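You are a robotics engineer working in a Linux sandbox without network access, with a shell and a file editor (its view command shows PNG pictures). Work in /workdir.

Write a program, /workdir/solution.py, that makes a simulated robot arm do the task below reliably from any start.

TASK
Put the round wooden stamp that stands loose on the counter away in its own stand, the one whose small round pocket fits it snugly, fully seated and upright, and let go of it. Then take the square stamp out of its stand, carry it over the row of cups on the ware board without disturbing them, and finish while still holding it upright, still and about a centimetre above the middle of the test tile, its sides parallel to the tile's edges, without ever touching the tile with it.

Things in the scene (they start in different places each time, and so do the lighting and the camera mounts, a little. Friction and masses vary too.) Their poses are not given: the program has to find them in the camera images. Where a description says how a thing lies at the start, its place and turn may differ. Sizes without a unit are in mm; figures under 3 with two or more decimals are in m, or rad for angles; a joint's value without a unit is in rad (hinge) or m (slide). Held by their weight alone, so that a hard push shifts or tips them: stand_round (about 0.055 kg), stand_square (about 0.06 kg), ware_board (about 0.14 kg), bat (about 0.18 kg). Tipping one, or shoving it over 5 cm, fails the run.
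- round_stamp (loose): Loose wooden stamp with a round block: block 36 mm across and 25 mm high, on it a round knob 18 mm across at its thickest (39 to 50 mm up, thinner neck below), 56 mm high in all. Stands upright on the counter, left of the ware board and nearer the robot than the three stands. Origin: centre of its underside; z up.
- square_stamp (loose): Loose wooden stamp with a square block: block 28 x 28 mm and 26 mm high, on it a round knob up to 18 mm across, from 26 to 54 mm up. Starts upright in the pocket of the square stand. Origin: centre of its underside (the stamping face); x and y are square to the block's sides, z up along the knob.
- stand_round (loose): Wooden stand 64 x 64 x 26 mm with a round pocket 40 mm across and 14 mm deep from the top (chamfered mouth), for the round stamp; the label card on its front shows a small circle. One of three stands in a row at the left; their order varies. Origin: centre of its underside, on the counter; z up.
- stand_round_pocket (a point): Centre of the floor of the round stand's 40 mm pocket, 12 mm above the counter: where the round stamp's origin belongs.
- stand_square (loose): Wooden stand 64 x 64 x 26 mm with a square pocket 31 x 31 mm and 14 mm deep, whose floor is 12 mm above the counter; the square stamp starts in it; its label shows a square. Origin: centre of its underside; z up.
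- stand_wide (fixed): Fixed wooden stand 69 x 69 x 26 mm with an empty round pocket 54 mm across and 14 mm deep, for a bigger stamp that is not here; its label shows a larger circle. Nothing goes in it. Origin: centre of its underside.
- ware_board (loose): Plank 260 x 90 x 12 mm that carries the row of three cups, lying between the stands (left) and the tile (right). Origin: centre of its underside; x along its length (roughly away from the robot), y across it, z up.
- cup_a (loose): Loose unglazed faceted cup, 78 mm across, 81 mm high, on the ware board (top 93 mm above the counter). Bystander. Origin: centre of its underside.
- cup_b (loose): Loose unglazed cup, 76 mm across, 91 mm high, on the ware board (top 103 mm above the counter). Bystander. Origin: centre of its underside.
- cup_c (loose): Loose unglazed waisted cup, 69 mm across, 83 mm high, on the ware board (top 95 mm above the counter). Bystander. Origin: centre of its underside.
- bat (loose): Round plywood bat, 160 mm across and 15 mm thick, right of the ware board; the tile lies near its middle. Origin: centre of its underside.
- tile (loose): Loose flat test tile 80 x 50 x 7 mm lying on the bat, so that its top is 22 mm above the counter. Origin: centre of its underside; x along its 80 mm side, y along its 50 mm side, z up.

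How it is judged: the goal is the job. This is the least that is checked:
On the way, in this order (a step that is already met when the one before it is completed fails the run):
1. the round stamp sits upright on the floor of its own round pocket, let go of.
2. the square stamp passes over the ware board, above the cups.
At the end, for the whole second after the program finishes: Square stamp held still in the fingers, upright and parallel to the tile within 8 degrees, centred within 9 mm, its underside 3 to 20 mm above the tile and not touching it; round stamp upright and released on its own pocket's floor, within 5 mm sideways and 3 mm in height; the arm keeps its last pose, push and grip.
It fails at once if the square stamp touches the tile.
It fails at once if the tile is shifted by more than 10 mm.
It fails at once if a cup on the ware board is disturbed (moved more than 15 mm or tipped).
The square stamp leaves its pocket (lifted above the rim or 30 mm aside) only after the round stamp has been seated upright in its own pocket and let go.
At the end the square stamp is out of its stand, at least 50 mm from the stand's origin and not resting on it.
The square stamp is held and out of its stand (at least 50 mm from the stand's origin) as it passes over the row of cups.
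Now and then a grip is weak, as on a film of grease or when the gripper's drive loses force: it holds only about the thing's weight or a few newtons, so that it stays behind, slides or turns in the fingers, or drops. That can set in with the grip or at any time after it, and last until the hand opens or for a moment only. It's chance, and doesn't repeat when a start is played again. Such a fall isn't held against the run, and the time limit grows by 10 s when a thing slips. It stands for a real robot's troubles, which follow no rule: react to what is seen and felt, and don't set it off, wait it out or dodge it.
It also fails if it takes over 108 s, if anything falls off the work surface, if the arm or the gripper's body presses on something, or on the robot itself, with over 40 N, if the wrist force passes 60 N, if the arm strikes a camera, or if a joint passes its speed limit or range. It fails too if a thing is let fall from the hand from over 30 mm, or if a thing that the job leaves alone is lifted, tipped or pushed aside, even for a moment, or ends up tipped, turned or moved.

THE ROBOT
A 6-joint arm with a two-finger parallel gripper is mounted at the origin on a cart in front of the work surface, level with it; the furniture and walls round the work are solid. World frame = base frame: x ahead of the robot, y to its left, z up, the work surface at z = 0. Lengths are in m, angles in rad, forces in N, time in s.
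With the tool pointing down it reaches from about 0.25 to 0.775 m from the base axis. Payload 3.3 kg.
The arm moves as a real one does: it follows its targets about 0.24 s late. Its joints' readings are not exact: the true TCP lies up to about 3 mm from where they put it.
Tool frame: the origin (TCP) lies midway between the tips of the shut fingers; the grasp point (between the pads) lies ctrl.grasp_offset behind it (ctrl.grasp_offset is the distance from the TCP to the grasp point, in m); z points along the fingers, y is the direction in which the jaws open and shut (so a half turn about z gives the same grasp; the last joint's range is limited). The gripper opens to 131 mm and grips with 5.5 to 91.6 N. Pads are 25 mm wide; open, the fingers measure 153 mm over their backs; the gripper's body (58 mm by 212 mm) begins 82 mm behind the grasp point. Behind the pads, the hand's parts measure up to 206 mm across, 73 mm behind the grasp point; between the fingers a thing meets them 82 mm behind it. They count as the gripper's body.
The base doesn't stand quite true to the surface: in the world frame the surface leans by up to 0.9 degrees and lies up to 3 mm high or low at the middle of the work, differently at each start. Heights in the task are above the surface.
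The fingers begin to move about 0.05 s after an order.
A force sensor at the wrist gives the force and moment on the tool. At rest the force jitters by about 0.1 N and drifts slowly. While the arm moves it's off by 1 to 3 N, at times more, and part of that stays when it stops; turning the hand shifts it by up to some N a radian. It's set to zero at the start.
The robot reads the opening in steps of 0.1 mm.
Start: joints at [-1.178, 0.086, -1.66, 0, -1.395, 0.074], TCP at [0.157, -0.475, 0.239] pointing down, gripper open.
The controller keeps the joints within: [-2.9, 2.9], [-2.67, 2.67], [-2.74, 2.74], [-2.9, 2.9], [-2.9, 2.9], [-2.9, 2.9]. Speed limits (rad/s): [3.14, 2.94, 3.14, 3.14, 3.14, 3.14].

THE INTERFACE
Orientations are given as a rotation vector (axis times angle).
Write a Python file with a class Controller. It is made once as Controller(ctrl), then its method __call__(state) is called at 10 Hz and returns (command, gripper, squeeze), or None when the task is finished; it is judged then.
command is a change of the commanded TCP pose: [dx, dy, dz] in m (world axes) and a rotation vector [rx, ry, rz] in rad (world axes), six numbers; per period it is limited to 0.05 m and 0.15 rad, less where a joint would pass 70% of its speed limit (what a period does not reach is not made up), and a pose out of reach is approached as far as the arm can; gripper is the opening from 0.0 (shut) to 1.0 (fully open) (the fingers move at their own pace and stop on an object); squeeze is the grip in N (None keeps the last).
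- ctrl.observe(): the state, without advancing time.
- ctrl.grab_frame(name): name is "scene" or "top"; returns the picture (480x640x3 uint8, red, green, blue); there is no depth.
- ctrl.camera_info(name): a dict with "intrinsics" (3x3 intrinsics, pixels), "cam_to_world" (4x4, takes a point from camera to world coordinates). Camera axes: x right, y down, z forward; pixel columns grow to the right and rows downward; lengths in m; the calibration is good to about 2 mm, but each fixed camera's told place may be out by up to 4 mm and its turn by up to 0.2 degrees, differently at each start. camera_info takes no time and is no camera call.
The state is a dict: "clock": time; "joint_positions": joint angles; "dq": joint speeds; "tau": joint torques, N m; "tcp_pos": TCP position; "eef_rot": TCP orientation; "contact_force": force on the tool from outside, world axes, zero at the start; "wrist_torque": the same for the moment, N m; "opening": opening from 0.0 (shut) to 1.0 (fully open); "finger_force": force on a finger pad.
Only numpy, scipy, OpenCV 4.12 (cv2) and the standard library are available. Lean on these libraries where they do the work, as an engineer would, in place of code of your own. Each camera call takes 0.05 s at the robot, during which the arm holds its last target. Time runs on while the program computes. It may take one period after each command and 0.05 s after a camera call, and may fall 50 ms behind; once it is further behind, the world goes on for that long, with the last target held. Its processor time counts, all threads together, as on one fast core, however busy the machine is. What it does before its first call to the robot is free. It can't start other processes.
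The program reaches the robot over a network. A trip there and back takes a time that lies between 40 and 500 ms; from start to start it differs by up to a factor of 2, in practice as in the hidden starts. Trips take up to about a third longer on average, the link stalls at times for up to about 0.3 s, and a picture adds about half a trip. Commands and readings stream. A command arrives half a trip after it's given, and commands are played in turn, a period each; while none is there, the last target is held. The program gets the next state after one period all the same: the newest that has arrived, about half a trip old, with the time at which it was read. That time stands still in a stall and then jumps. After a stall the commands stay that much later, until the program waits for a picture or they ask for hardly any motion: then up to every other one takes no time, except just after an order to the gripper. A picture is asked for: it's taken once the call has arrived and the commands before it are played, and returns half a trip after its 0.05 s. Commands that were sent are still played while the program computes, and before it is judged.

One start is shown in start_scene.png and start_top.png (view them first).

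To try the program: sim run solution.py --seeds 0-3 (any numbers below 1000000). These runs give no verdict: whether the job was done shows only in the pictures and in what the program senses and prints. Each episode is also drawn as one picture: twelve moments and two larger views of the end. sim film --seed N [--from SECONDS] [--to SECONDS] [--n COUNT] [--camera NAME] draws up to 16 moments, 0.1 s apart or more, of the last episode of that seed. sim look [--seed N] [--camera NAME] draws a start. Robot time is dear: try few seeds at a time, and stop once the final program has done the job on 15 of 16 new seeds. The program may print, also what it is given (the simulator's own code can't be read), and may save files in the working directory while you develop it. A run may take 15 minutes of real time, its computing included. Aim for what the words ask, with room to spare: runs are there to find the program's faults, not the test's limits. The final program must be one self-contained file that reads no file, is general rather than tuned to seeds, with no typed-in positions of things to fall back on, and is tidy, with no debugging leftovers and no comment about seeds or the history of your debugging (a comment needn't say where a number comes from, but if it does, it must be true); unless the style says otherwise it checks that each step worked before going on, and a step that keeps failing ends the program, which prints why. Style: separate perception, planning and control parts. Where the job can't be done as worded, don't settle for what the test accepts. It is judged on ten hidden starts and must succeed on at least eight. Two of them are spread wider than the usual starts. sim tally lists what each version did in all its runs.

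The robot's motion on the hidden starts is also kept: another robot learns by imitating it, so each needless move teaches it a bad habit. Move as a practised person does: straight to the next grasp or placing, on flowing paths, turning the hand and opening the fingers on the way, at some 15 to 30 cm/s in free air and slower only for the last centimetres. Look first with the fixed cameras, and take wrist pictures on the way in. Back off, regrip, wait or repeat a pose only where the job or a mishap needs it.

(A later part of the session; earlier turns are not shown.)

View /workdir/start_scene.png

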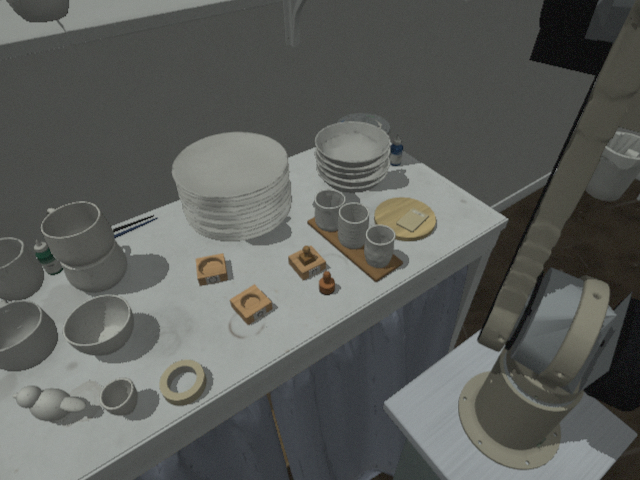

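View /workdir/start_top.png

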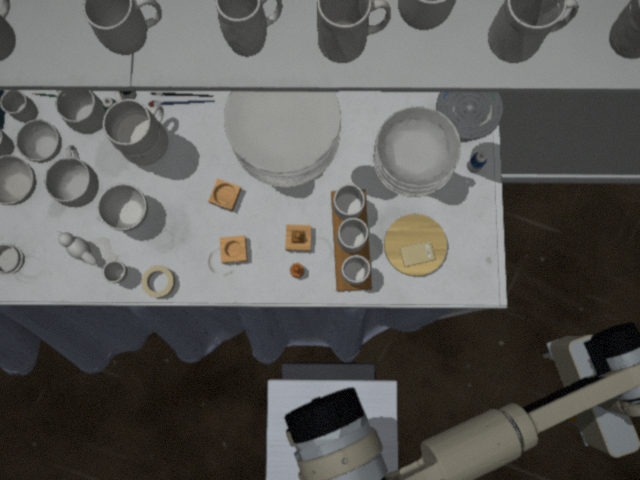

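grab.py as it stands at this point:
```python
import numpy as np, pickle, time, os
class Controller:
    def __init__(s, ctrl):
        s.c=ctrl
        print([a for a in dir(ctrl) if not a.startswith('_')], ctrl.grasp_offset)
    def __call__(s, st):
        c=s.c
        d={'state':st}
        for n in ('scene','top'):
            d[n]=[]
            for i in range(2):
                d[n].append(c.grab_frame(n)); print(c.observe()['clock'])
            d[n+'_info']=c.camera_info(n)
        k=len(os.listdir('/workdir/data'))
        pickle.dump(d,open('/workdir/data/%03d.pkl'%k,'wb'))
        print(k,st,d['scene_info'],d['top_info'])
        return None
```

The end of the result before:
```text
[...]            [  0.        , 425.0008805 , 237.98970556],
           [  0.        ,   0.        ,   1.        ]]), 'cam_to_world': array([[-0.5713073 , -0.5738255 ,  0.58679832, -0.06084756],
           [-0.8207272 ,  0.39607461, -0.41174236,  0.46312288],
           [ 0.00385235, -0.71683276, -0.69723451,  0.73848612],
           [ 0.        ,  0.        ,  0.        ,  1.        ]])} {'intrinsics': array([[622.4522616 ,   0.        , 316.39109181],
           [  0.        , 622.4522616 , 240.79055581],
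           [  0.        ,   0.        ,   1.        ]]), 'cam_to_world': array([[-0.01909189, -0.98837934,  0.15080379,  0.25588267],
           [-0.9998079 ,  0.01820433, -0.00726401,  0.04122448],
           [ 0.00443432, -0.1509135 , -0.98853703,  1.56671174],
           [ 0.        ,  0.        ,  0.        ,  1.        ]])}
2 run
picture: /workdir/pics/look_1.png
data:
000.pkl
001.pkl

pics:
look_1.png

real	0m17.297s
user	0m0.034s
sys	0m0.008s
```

```bash
cd /workdir; cat > grab.py <<'E'
import numpy as np, pickle, time, os
class Controller:
    def __init__(s, ctrl):
        s.c=ctrl
    def __call__(s, st):
        c=s.c
        d={'state':st}
        for n in ('scene','top'):
            d[n]=[c.grab_frame(n)]
            d[n+'_info']=c.camera_info(n)
        k='%.4f'%d['top_info']['cam_to_world'][0,3]
        pickle.dump(d,open('/workdir/data/k%s.pkl'%k,'wb'))
        print(k,c.observe()['clock'])
        return None
E
time sim run grab.py --seeds 2-17 | grep -v peaks | tee grab.log; sim tally
```

View /workdir/pics/look_1.png

```text
seed 2: ran (2.48 s)
  printed:
    0.2168 0.9917
seed 3: ran (2.32 s)
  printed:
    0.2129 0.8667
seed 4: ran (2.35 s)
  printed:
    0.2520 0.8917
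seed 5: ran (2.19 s)
  printed:
    0.2125 0.7583
seed 6: ran (2.26 s)
  printed:
    0.2377 0.8167
seed 7: ran (2.54 s)
  printed:
    0.2273 1.05
seed 8: ran (2.34 s)
  printed:
    0.2192 0.8917
seed 9: ran (2.87 s)
  printed:
    0.2244 1.325
seed 10: ran (2.38 s)
  printed:
    0.2407 0.925
seed 11: ran (2.81 s)
  printed:
    0.2049 1.275
seed 12: ran (2.63 s)
  printed:
    0.2020 1.1167
seed 13: ran (2.82 s)
  printed:
    0.2495 1.2833
seed 14: ran (2.61 s)
  printed:
    0.2012 1.1083
seed 15: ran (2.58 s)
  printed:
    0.2102 1.075
seed 16: ran (2.33 s)
  printed:
    0.2146 0.8833
seed 17: ran (2.33 s)
  printed:
    0.2286 0.8833
16 run
version 1, grab.py: 2 runs, on seeds 0-1; peak wrist force 0 N, highest fall 0 mm, largest shift of a thing to be left alone 0 mm
version 2, grab.py: 16 runs, on seeds 2-17; peak wrist force 0 N, highest fall 0 mm, largest shift of a thing to be left alone 0 mm
The program as it stands hasn't run.

real	0m48.955s
user	0m0.065s
sys	0m0.027s
```

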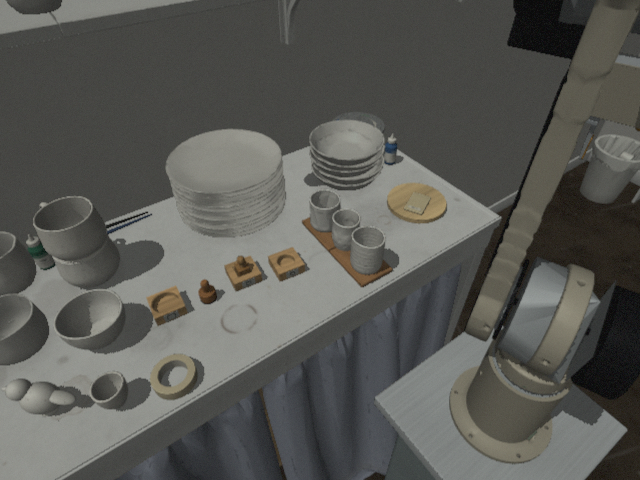

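```bash
cd /workdir; python3 - <<'E'
import re,os,pickle,numpy as np,cv2
t=open('grab.log').read()
for s,k in re.findall(r'seed (\d+):.*\n.*\n\s+(\S+)',t): os.rename(f'data/k{k}.pkl',f'data/s{s}.pkl')
os.rename('data/001.pkl','data/s0.pkl');os.rename('data/000.pkl','data/s1.pkl')
D=[pickle.load(open(f'data/s{i}.pkl','rb')) for i in range(18)]
def m(n,box,f,cols,idx,name):
    ims=[cv2.resize(D[i][n][0][box[1]:box[3],box[0]:box[2],::-1],None,fx=f,fy=f,interpolation=cv2.INTER_CUBIC) for i in idx]
    for im,i in zip(ims,idx): cv2.putText(im,str(i),(5,20),0,.7,(0,0,255),2)
    cv2.imwrite(name,np.vstack([np.hstack(ims[i:i+cols]) for i in range(0,len(ims),cols)]))
m('top',(150,140,490,330),1.7,3,range(18),'pics/tops.png')
m('scene',(120,160,470,360),1.7,3,range(18),'pics/scenes.png')
m('top',(180,170,470,310),5,1,[0,3],'pics/topz.png')
m('scene',(150,180,450,340),5,1,[0,3],'pics/scenez.png')
E
```

View /workdir/pics/tops.png

View /workdir/pics/scenes.png

View /workdir/pics/topz.png

View /workdir/pics/scenez.png

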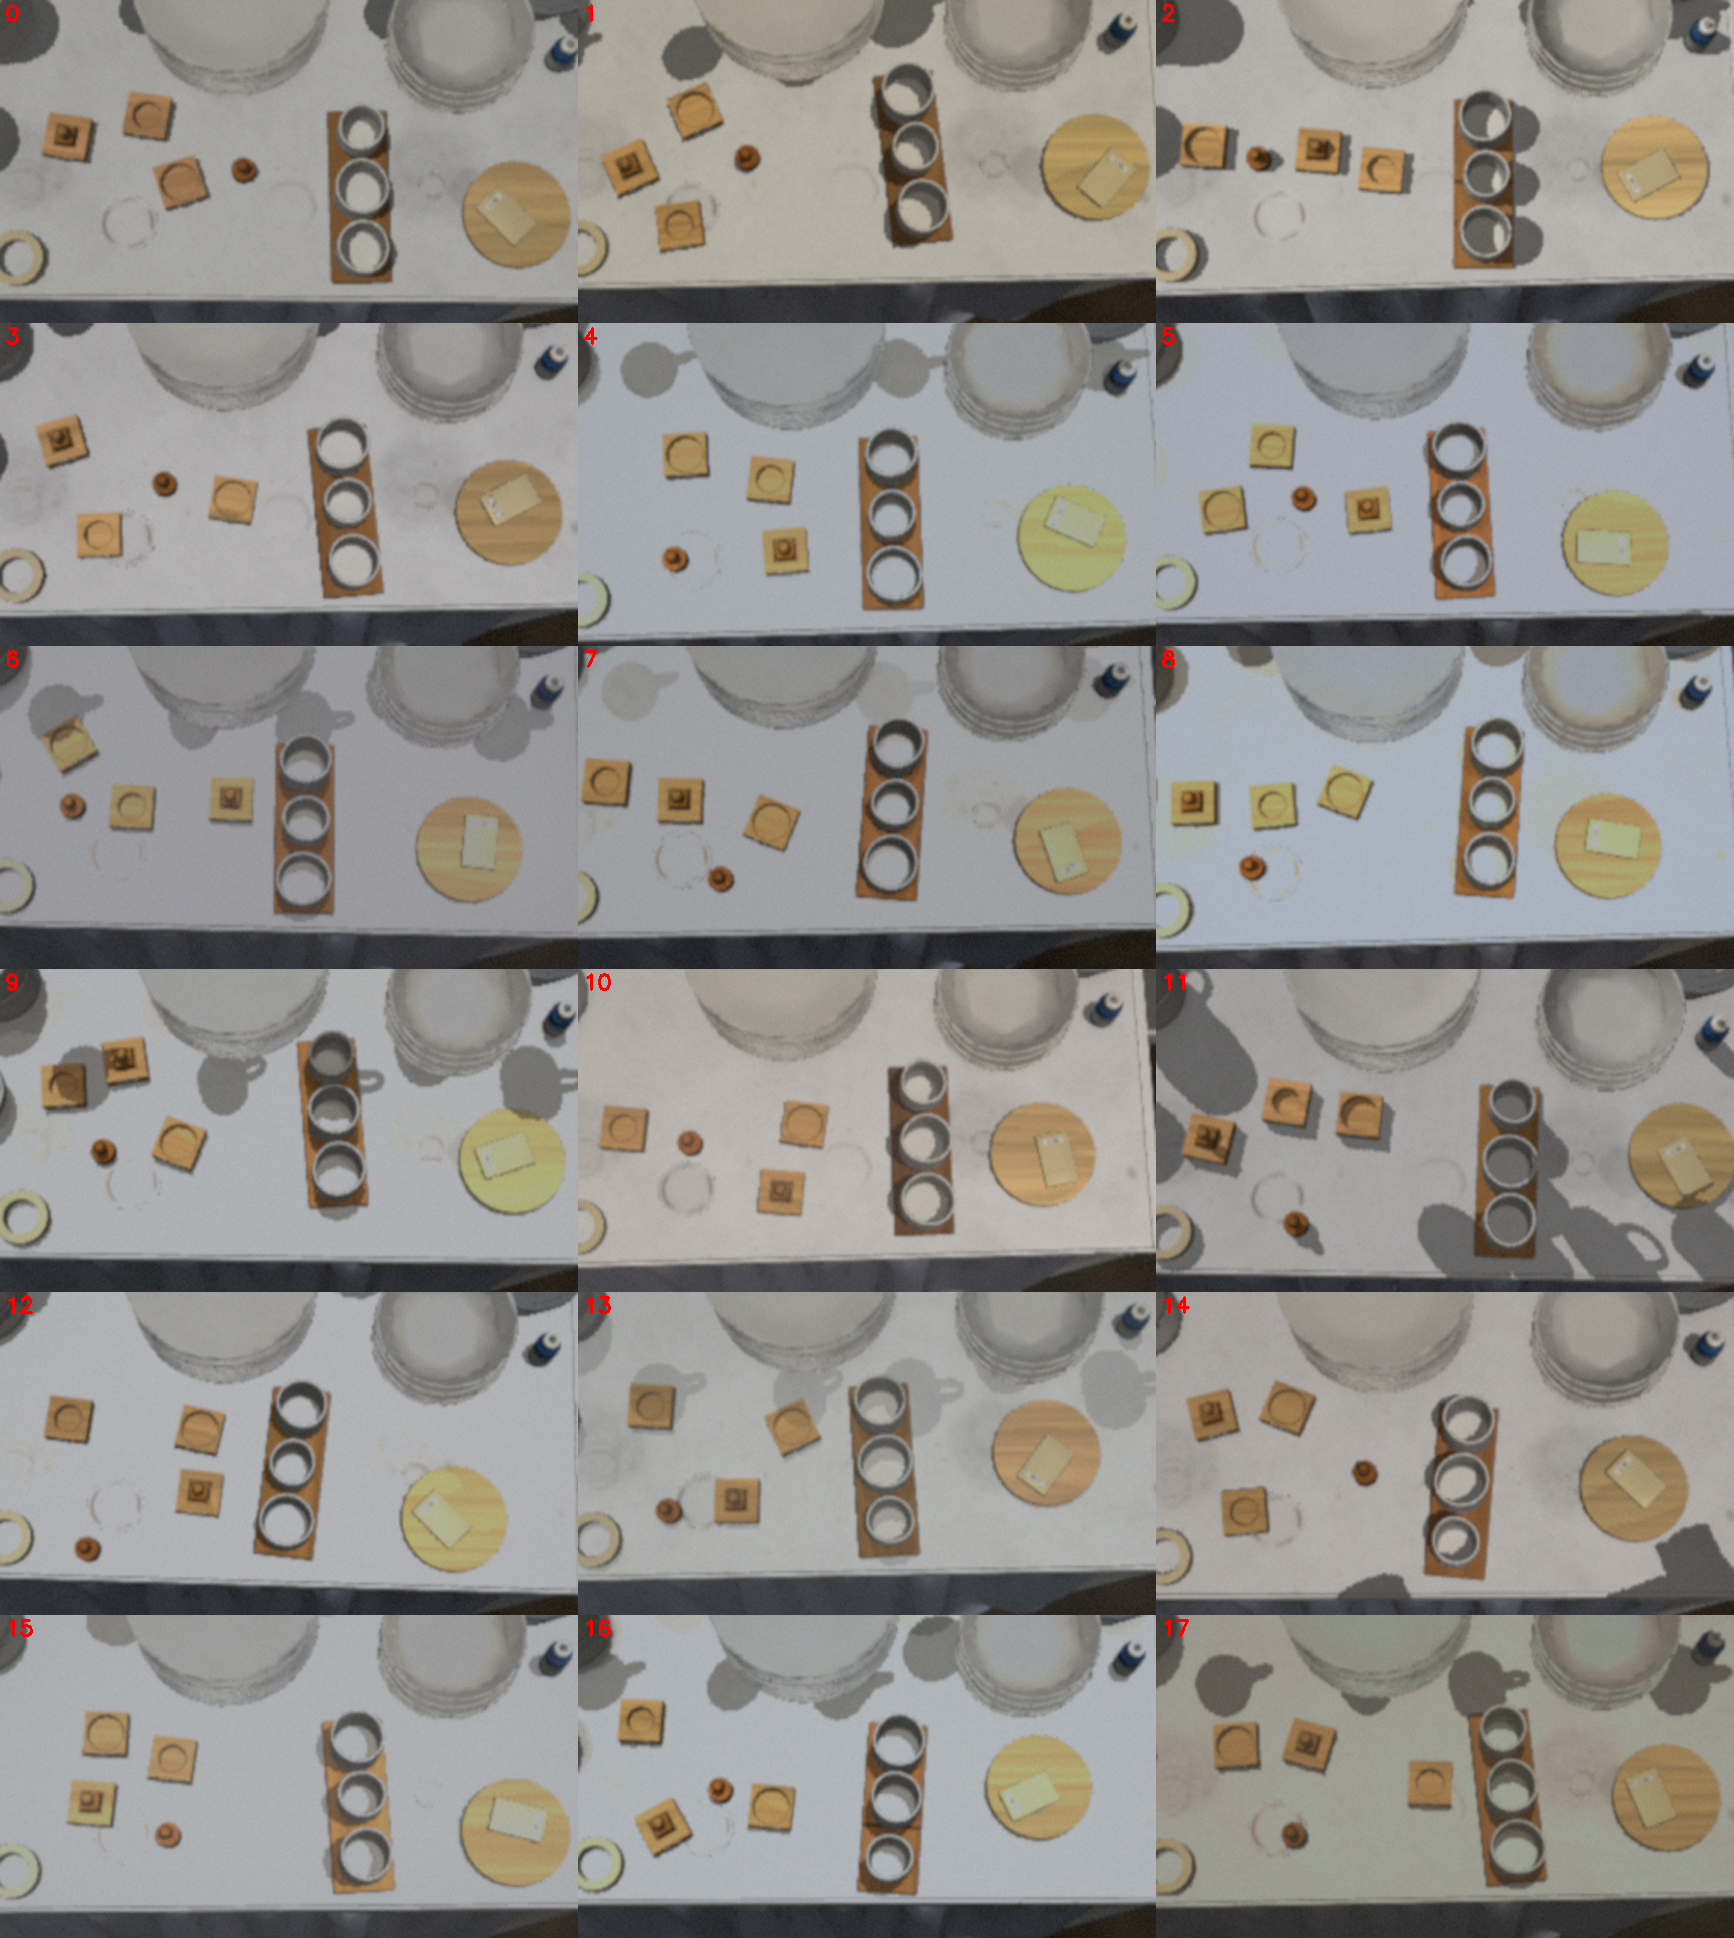

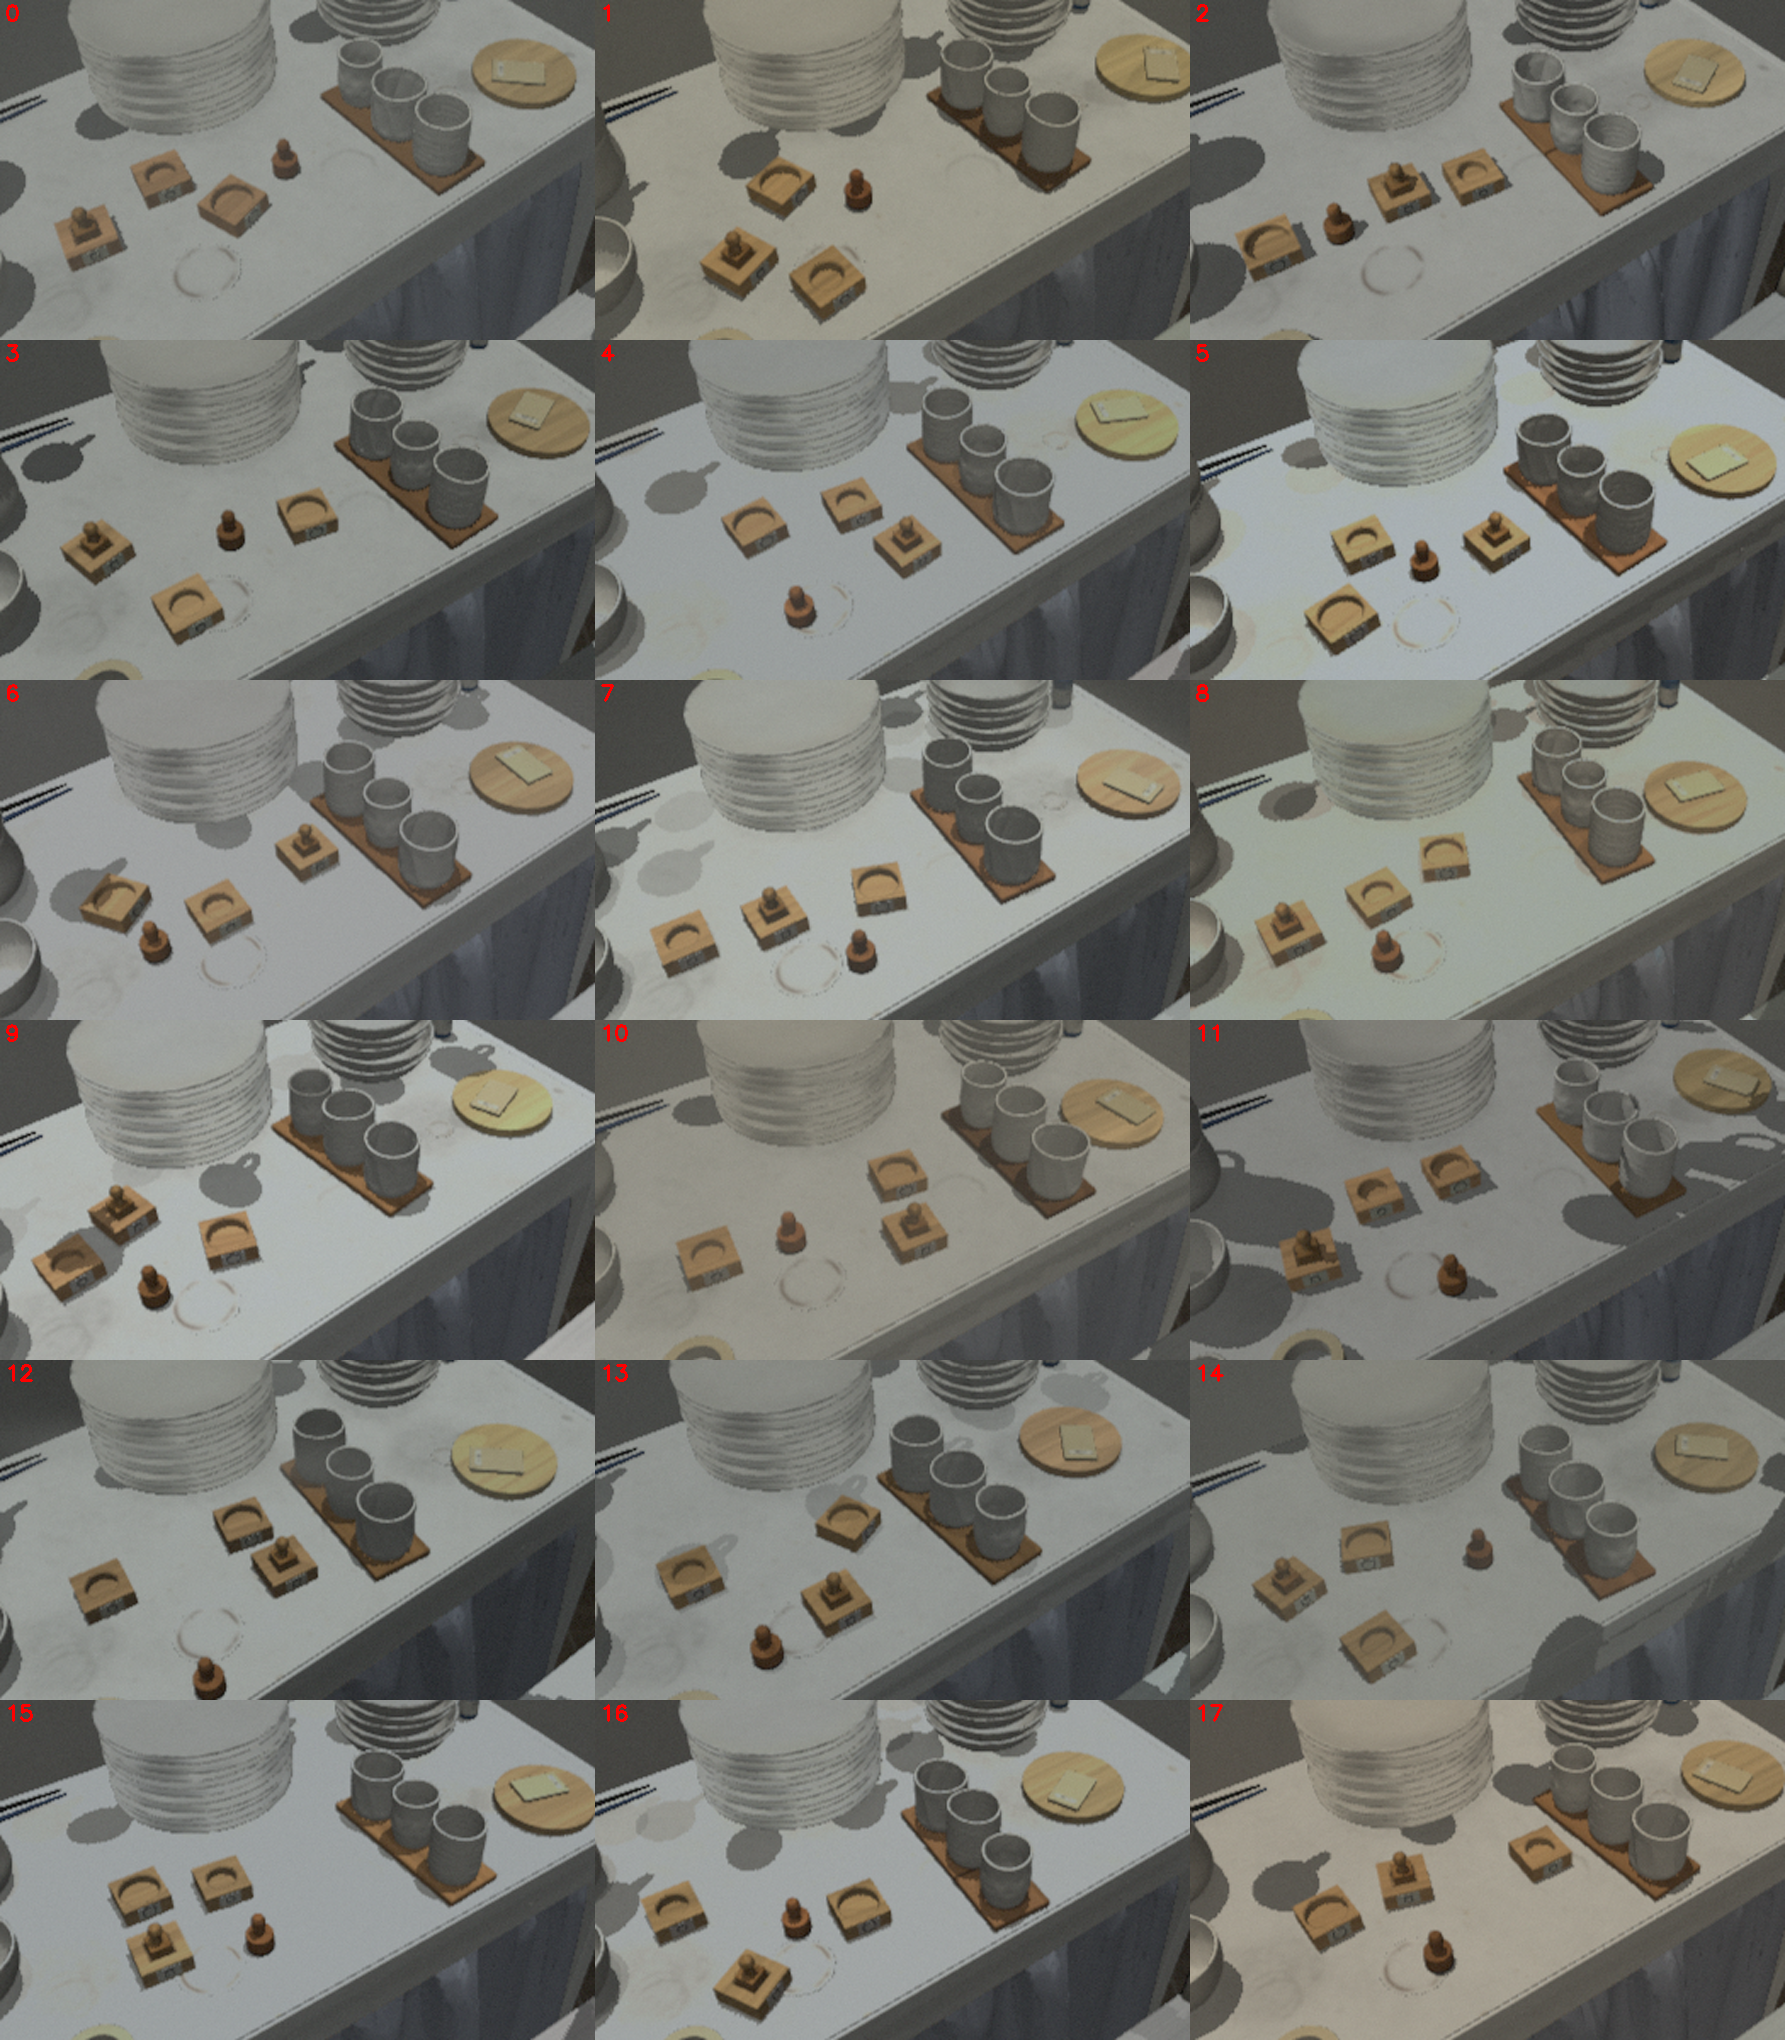

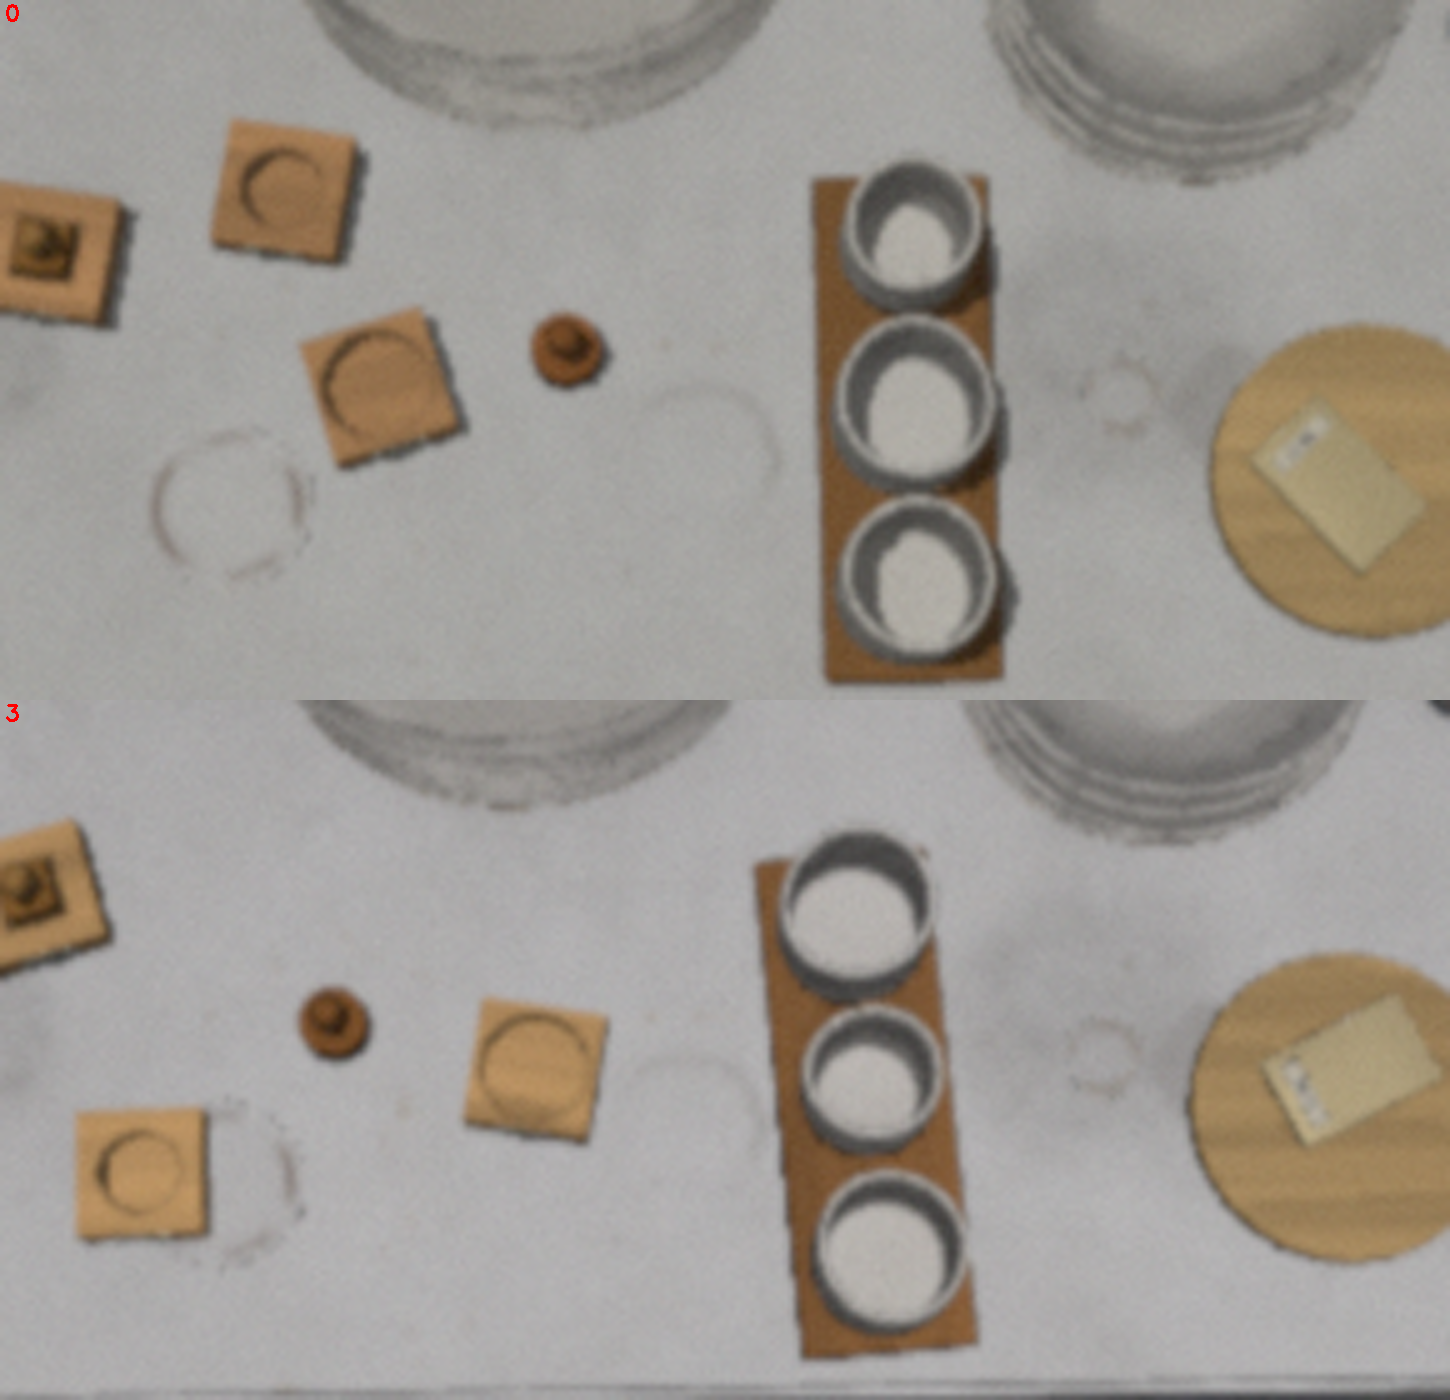

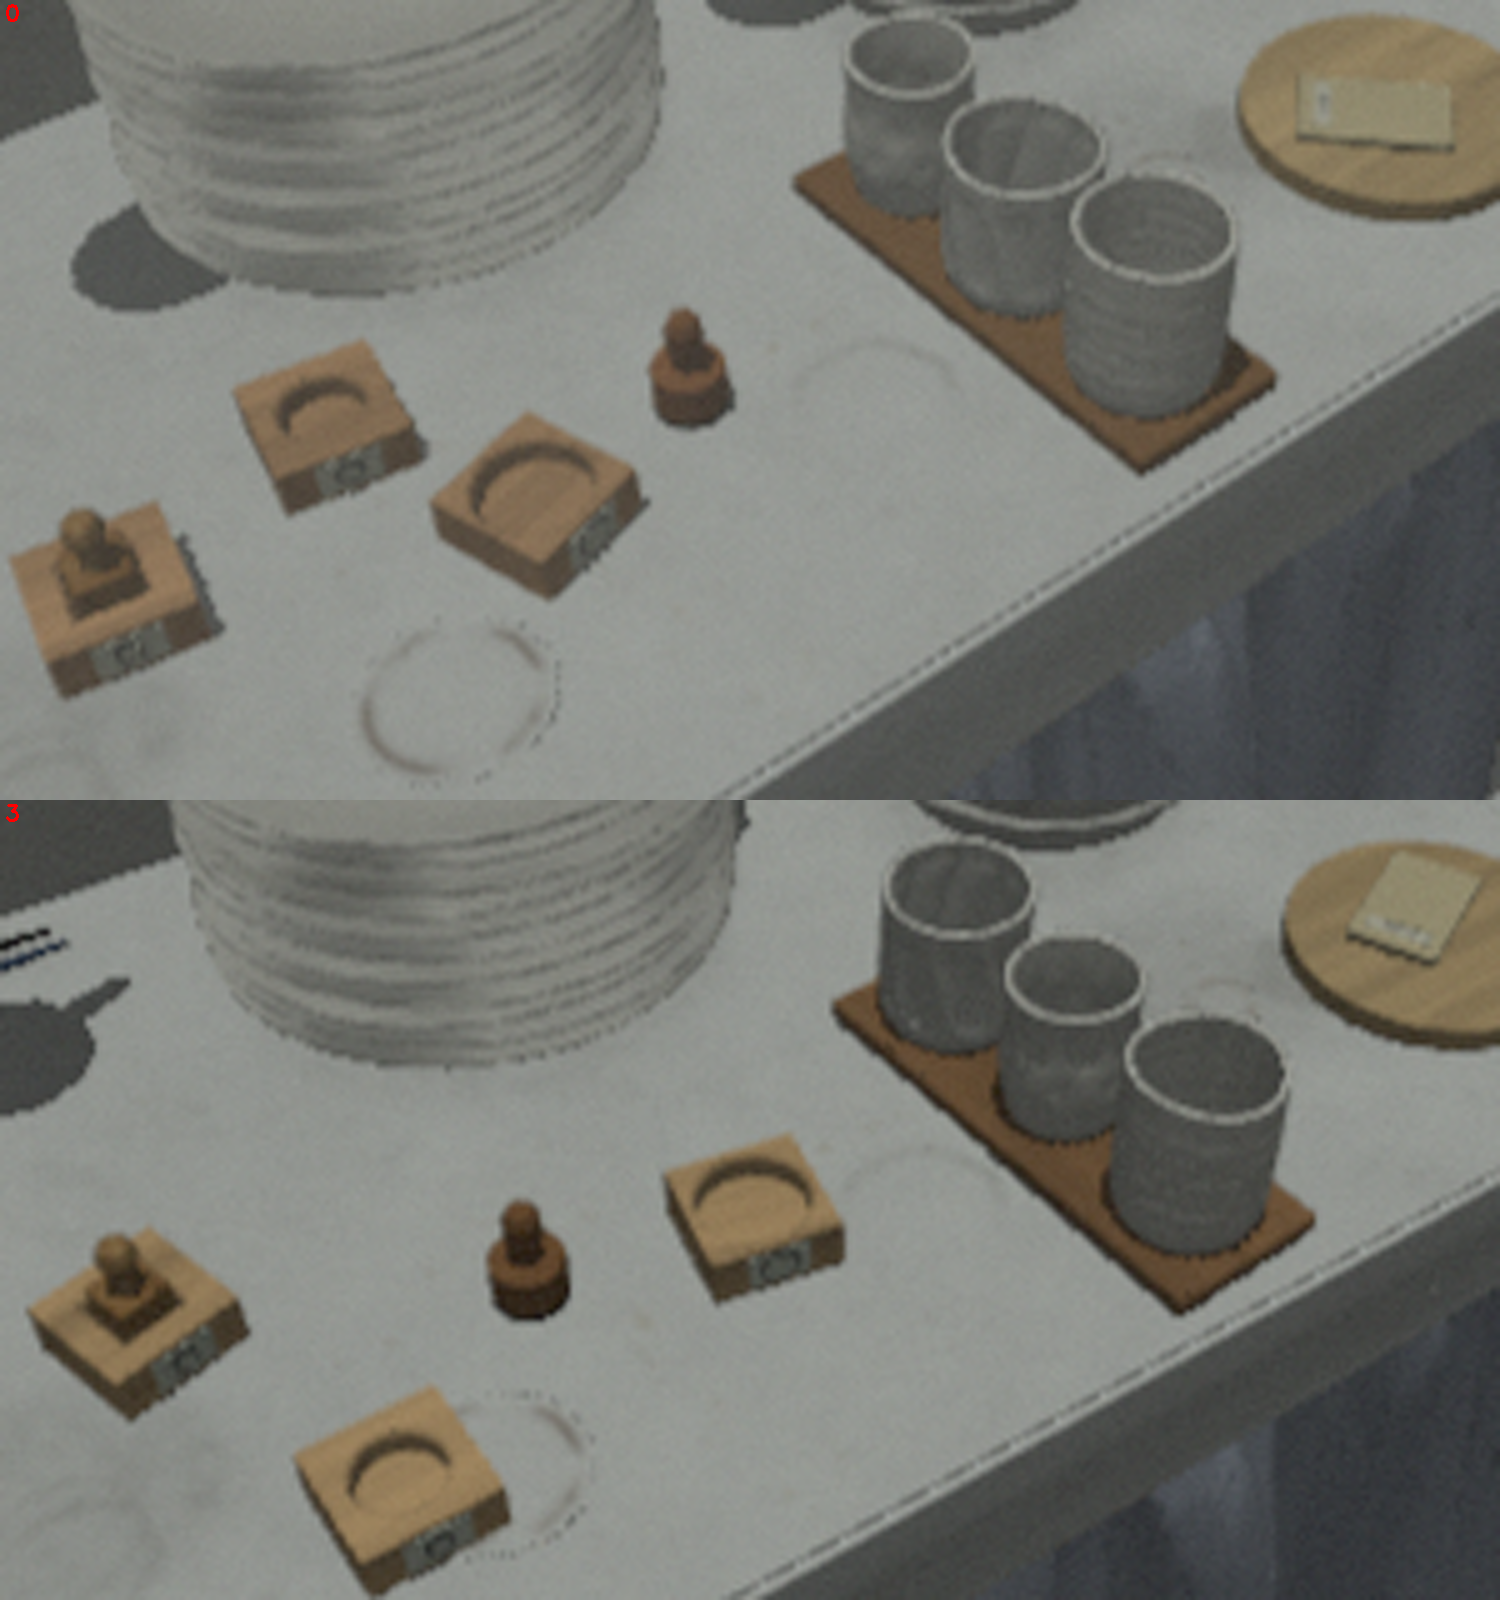

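```bash
cd /workdir; cat > common.py <<'E'
import pickle,numpy as np,cv2
def load(i): return pickle.load(open(f'/workdir/data/s{i}.pkl','rb'))
def sheet(ims,cols,name):
    ims=[np.clip(i,0,255).astype(np.uint8) for i in ims]
    ims=[cv2.cvtColor(i,cv2.COLOR_GRAY2BGR) if i.ndim==2 else i for i in ims]
    h=max(i.shape[0] for i in ims);w=max(i.shape[1] for i in ims)
    ims=[cv2.copyMakeBorder(i,0,h-i.shape[0]+2,0,w-i.shape[1]+2,0) for i in ims]
    while len(ims)%cols: ims.append(ims[0]*0)
    cv2.imwrite('/workdir/pics/'+name,np.vstack([np.hstack(ims[i:i+cols]) for i in range(0,len(ims),cols)]))
E
python3 - <<'E'
from common import *
o=[]
for i in (0,4,6,8,9,11,12,17):
    im=load(i)['top'][0][160:320,140:500].astype(np.float32)
    w=np.median(im.reshape(-1,3),0); print(i,w,im.max((0,1)))
    n=im/w
    for a in (im[...,::-1],(n[...,0]-n[...,2])/(n[...,0]+n[...,2]+.1)*400+40,(n[...,0]-n[...,1])/(n[...,0]+n[...,1]+.1)*1200+60):
        o.append(cv2.resize(a,None,fx=1.7,fy=1.7,interpolation=cv2.INTER_CUBIC))
sheet(o,3,'a.png')
o=[]
for i,n,b in ((3,'scene',(150,255)),(3,'scene',(230,245)),(3,'top',(160,185)),(9,'top',(160,180)),(8,'top',(385,225)),(7,'scene',(370,185))):
    im=load(i)[n][0][b[1]:b[1]+65,b[0]:b[0]+65,::-1]
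    o.append(cv2.resize(im,None,fx=9,fy=9,interpolation=cv2.INTER_NEAREST)*1.3)
sheet(o,3,'b.png')
d=load(0);print((d['top'][0].astype(float)-d['top'][1])[160:320,140:500].std((0,1)))
E
```

View /workdir/pics/a.png

View /workdir/pics/b.png

```text
0 [161. 160. 157.] [181. 179. 171.]
4 [166. 170. 176.] [175. 178. 184.]
6 [151. 151. 155.] [160. 160. 164.]
8 [169. 177. 186.] [177. 184. 197.]
9 [172. 173. 173.] [180. 182. 185.]
11 [156. 150. 147.] [188. 180. 179.]
12 [175. 176. 179.] [183. 184. 187.]
17 [153. 148. 136.] [163. 166. 154.]
[2.23182085 2.234869   2.32365609]
```

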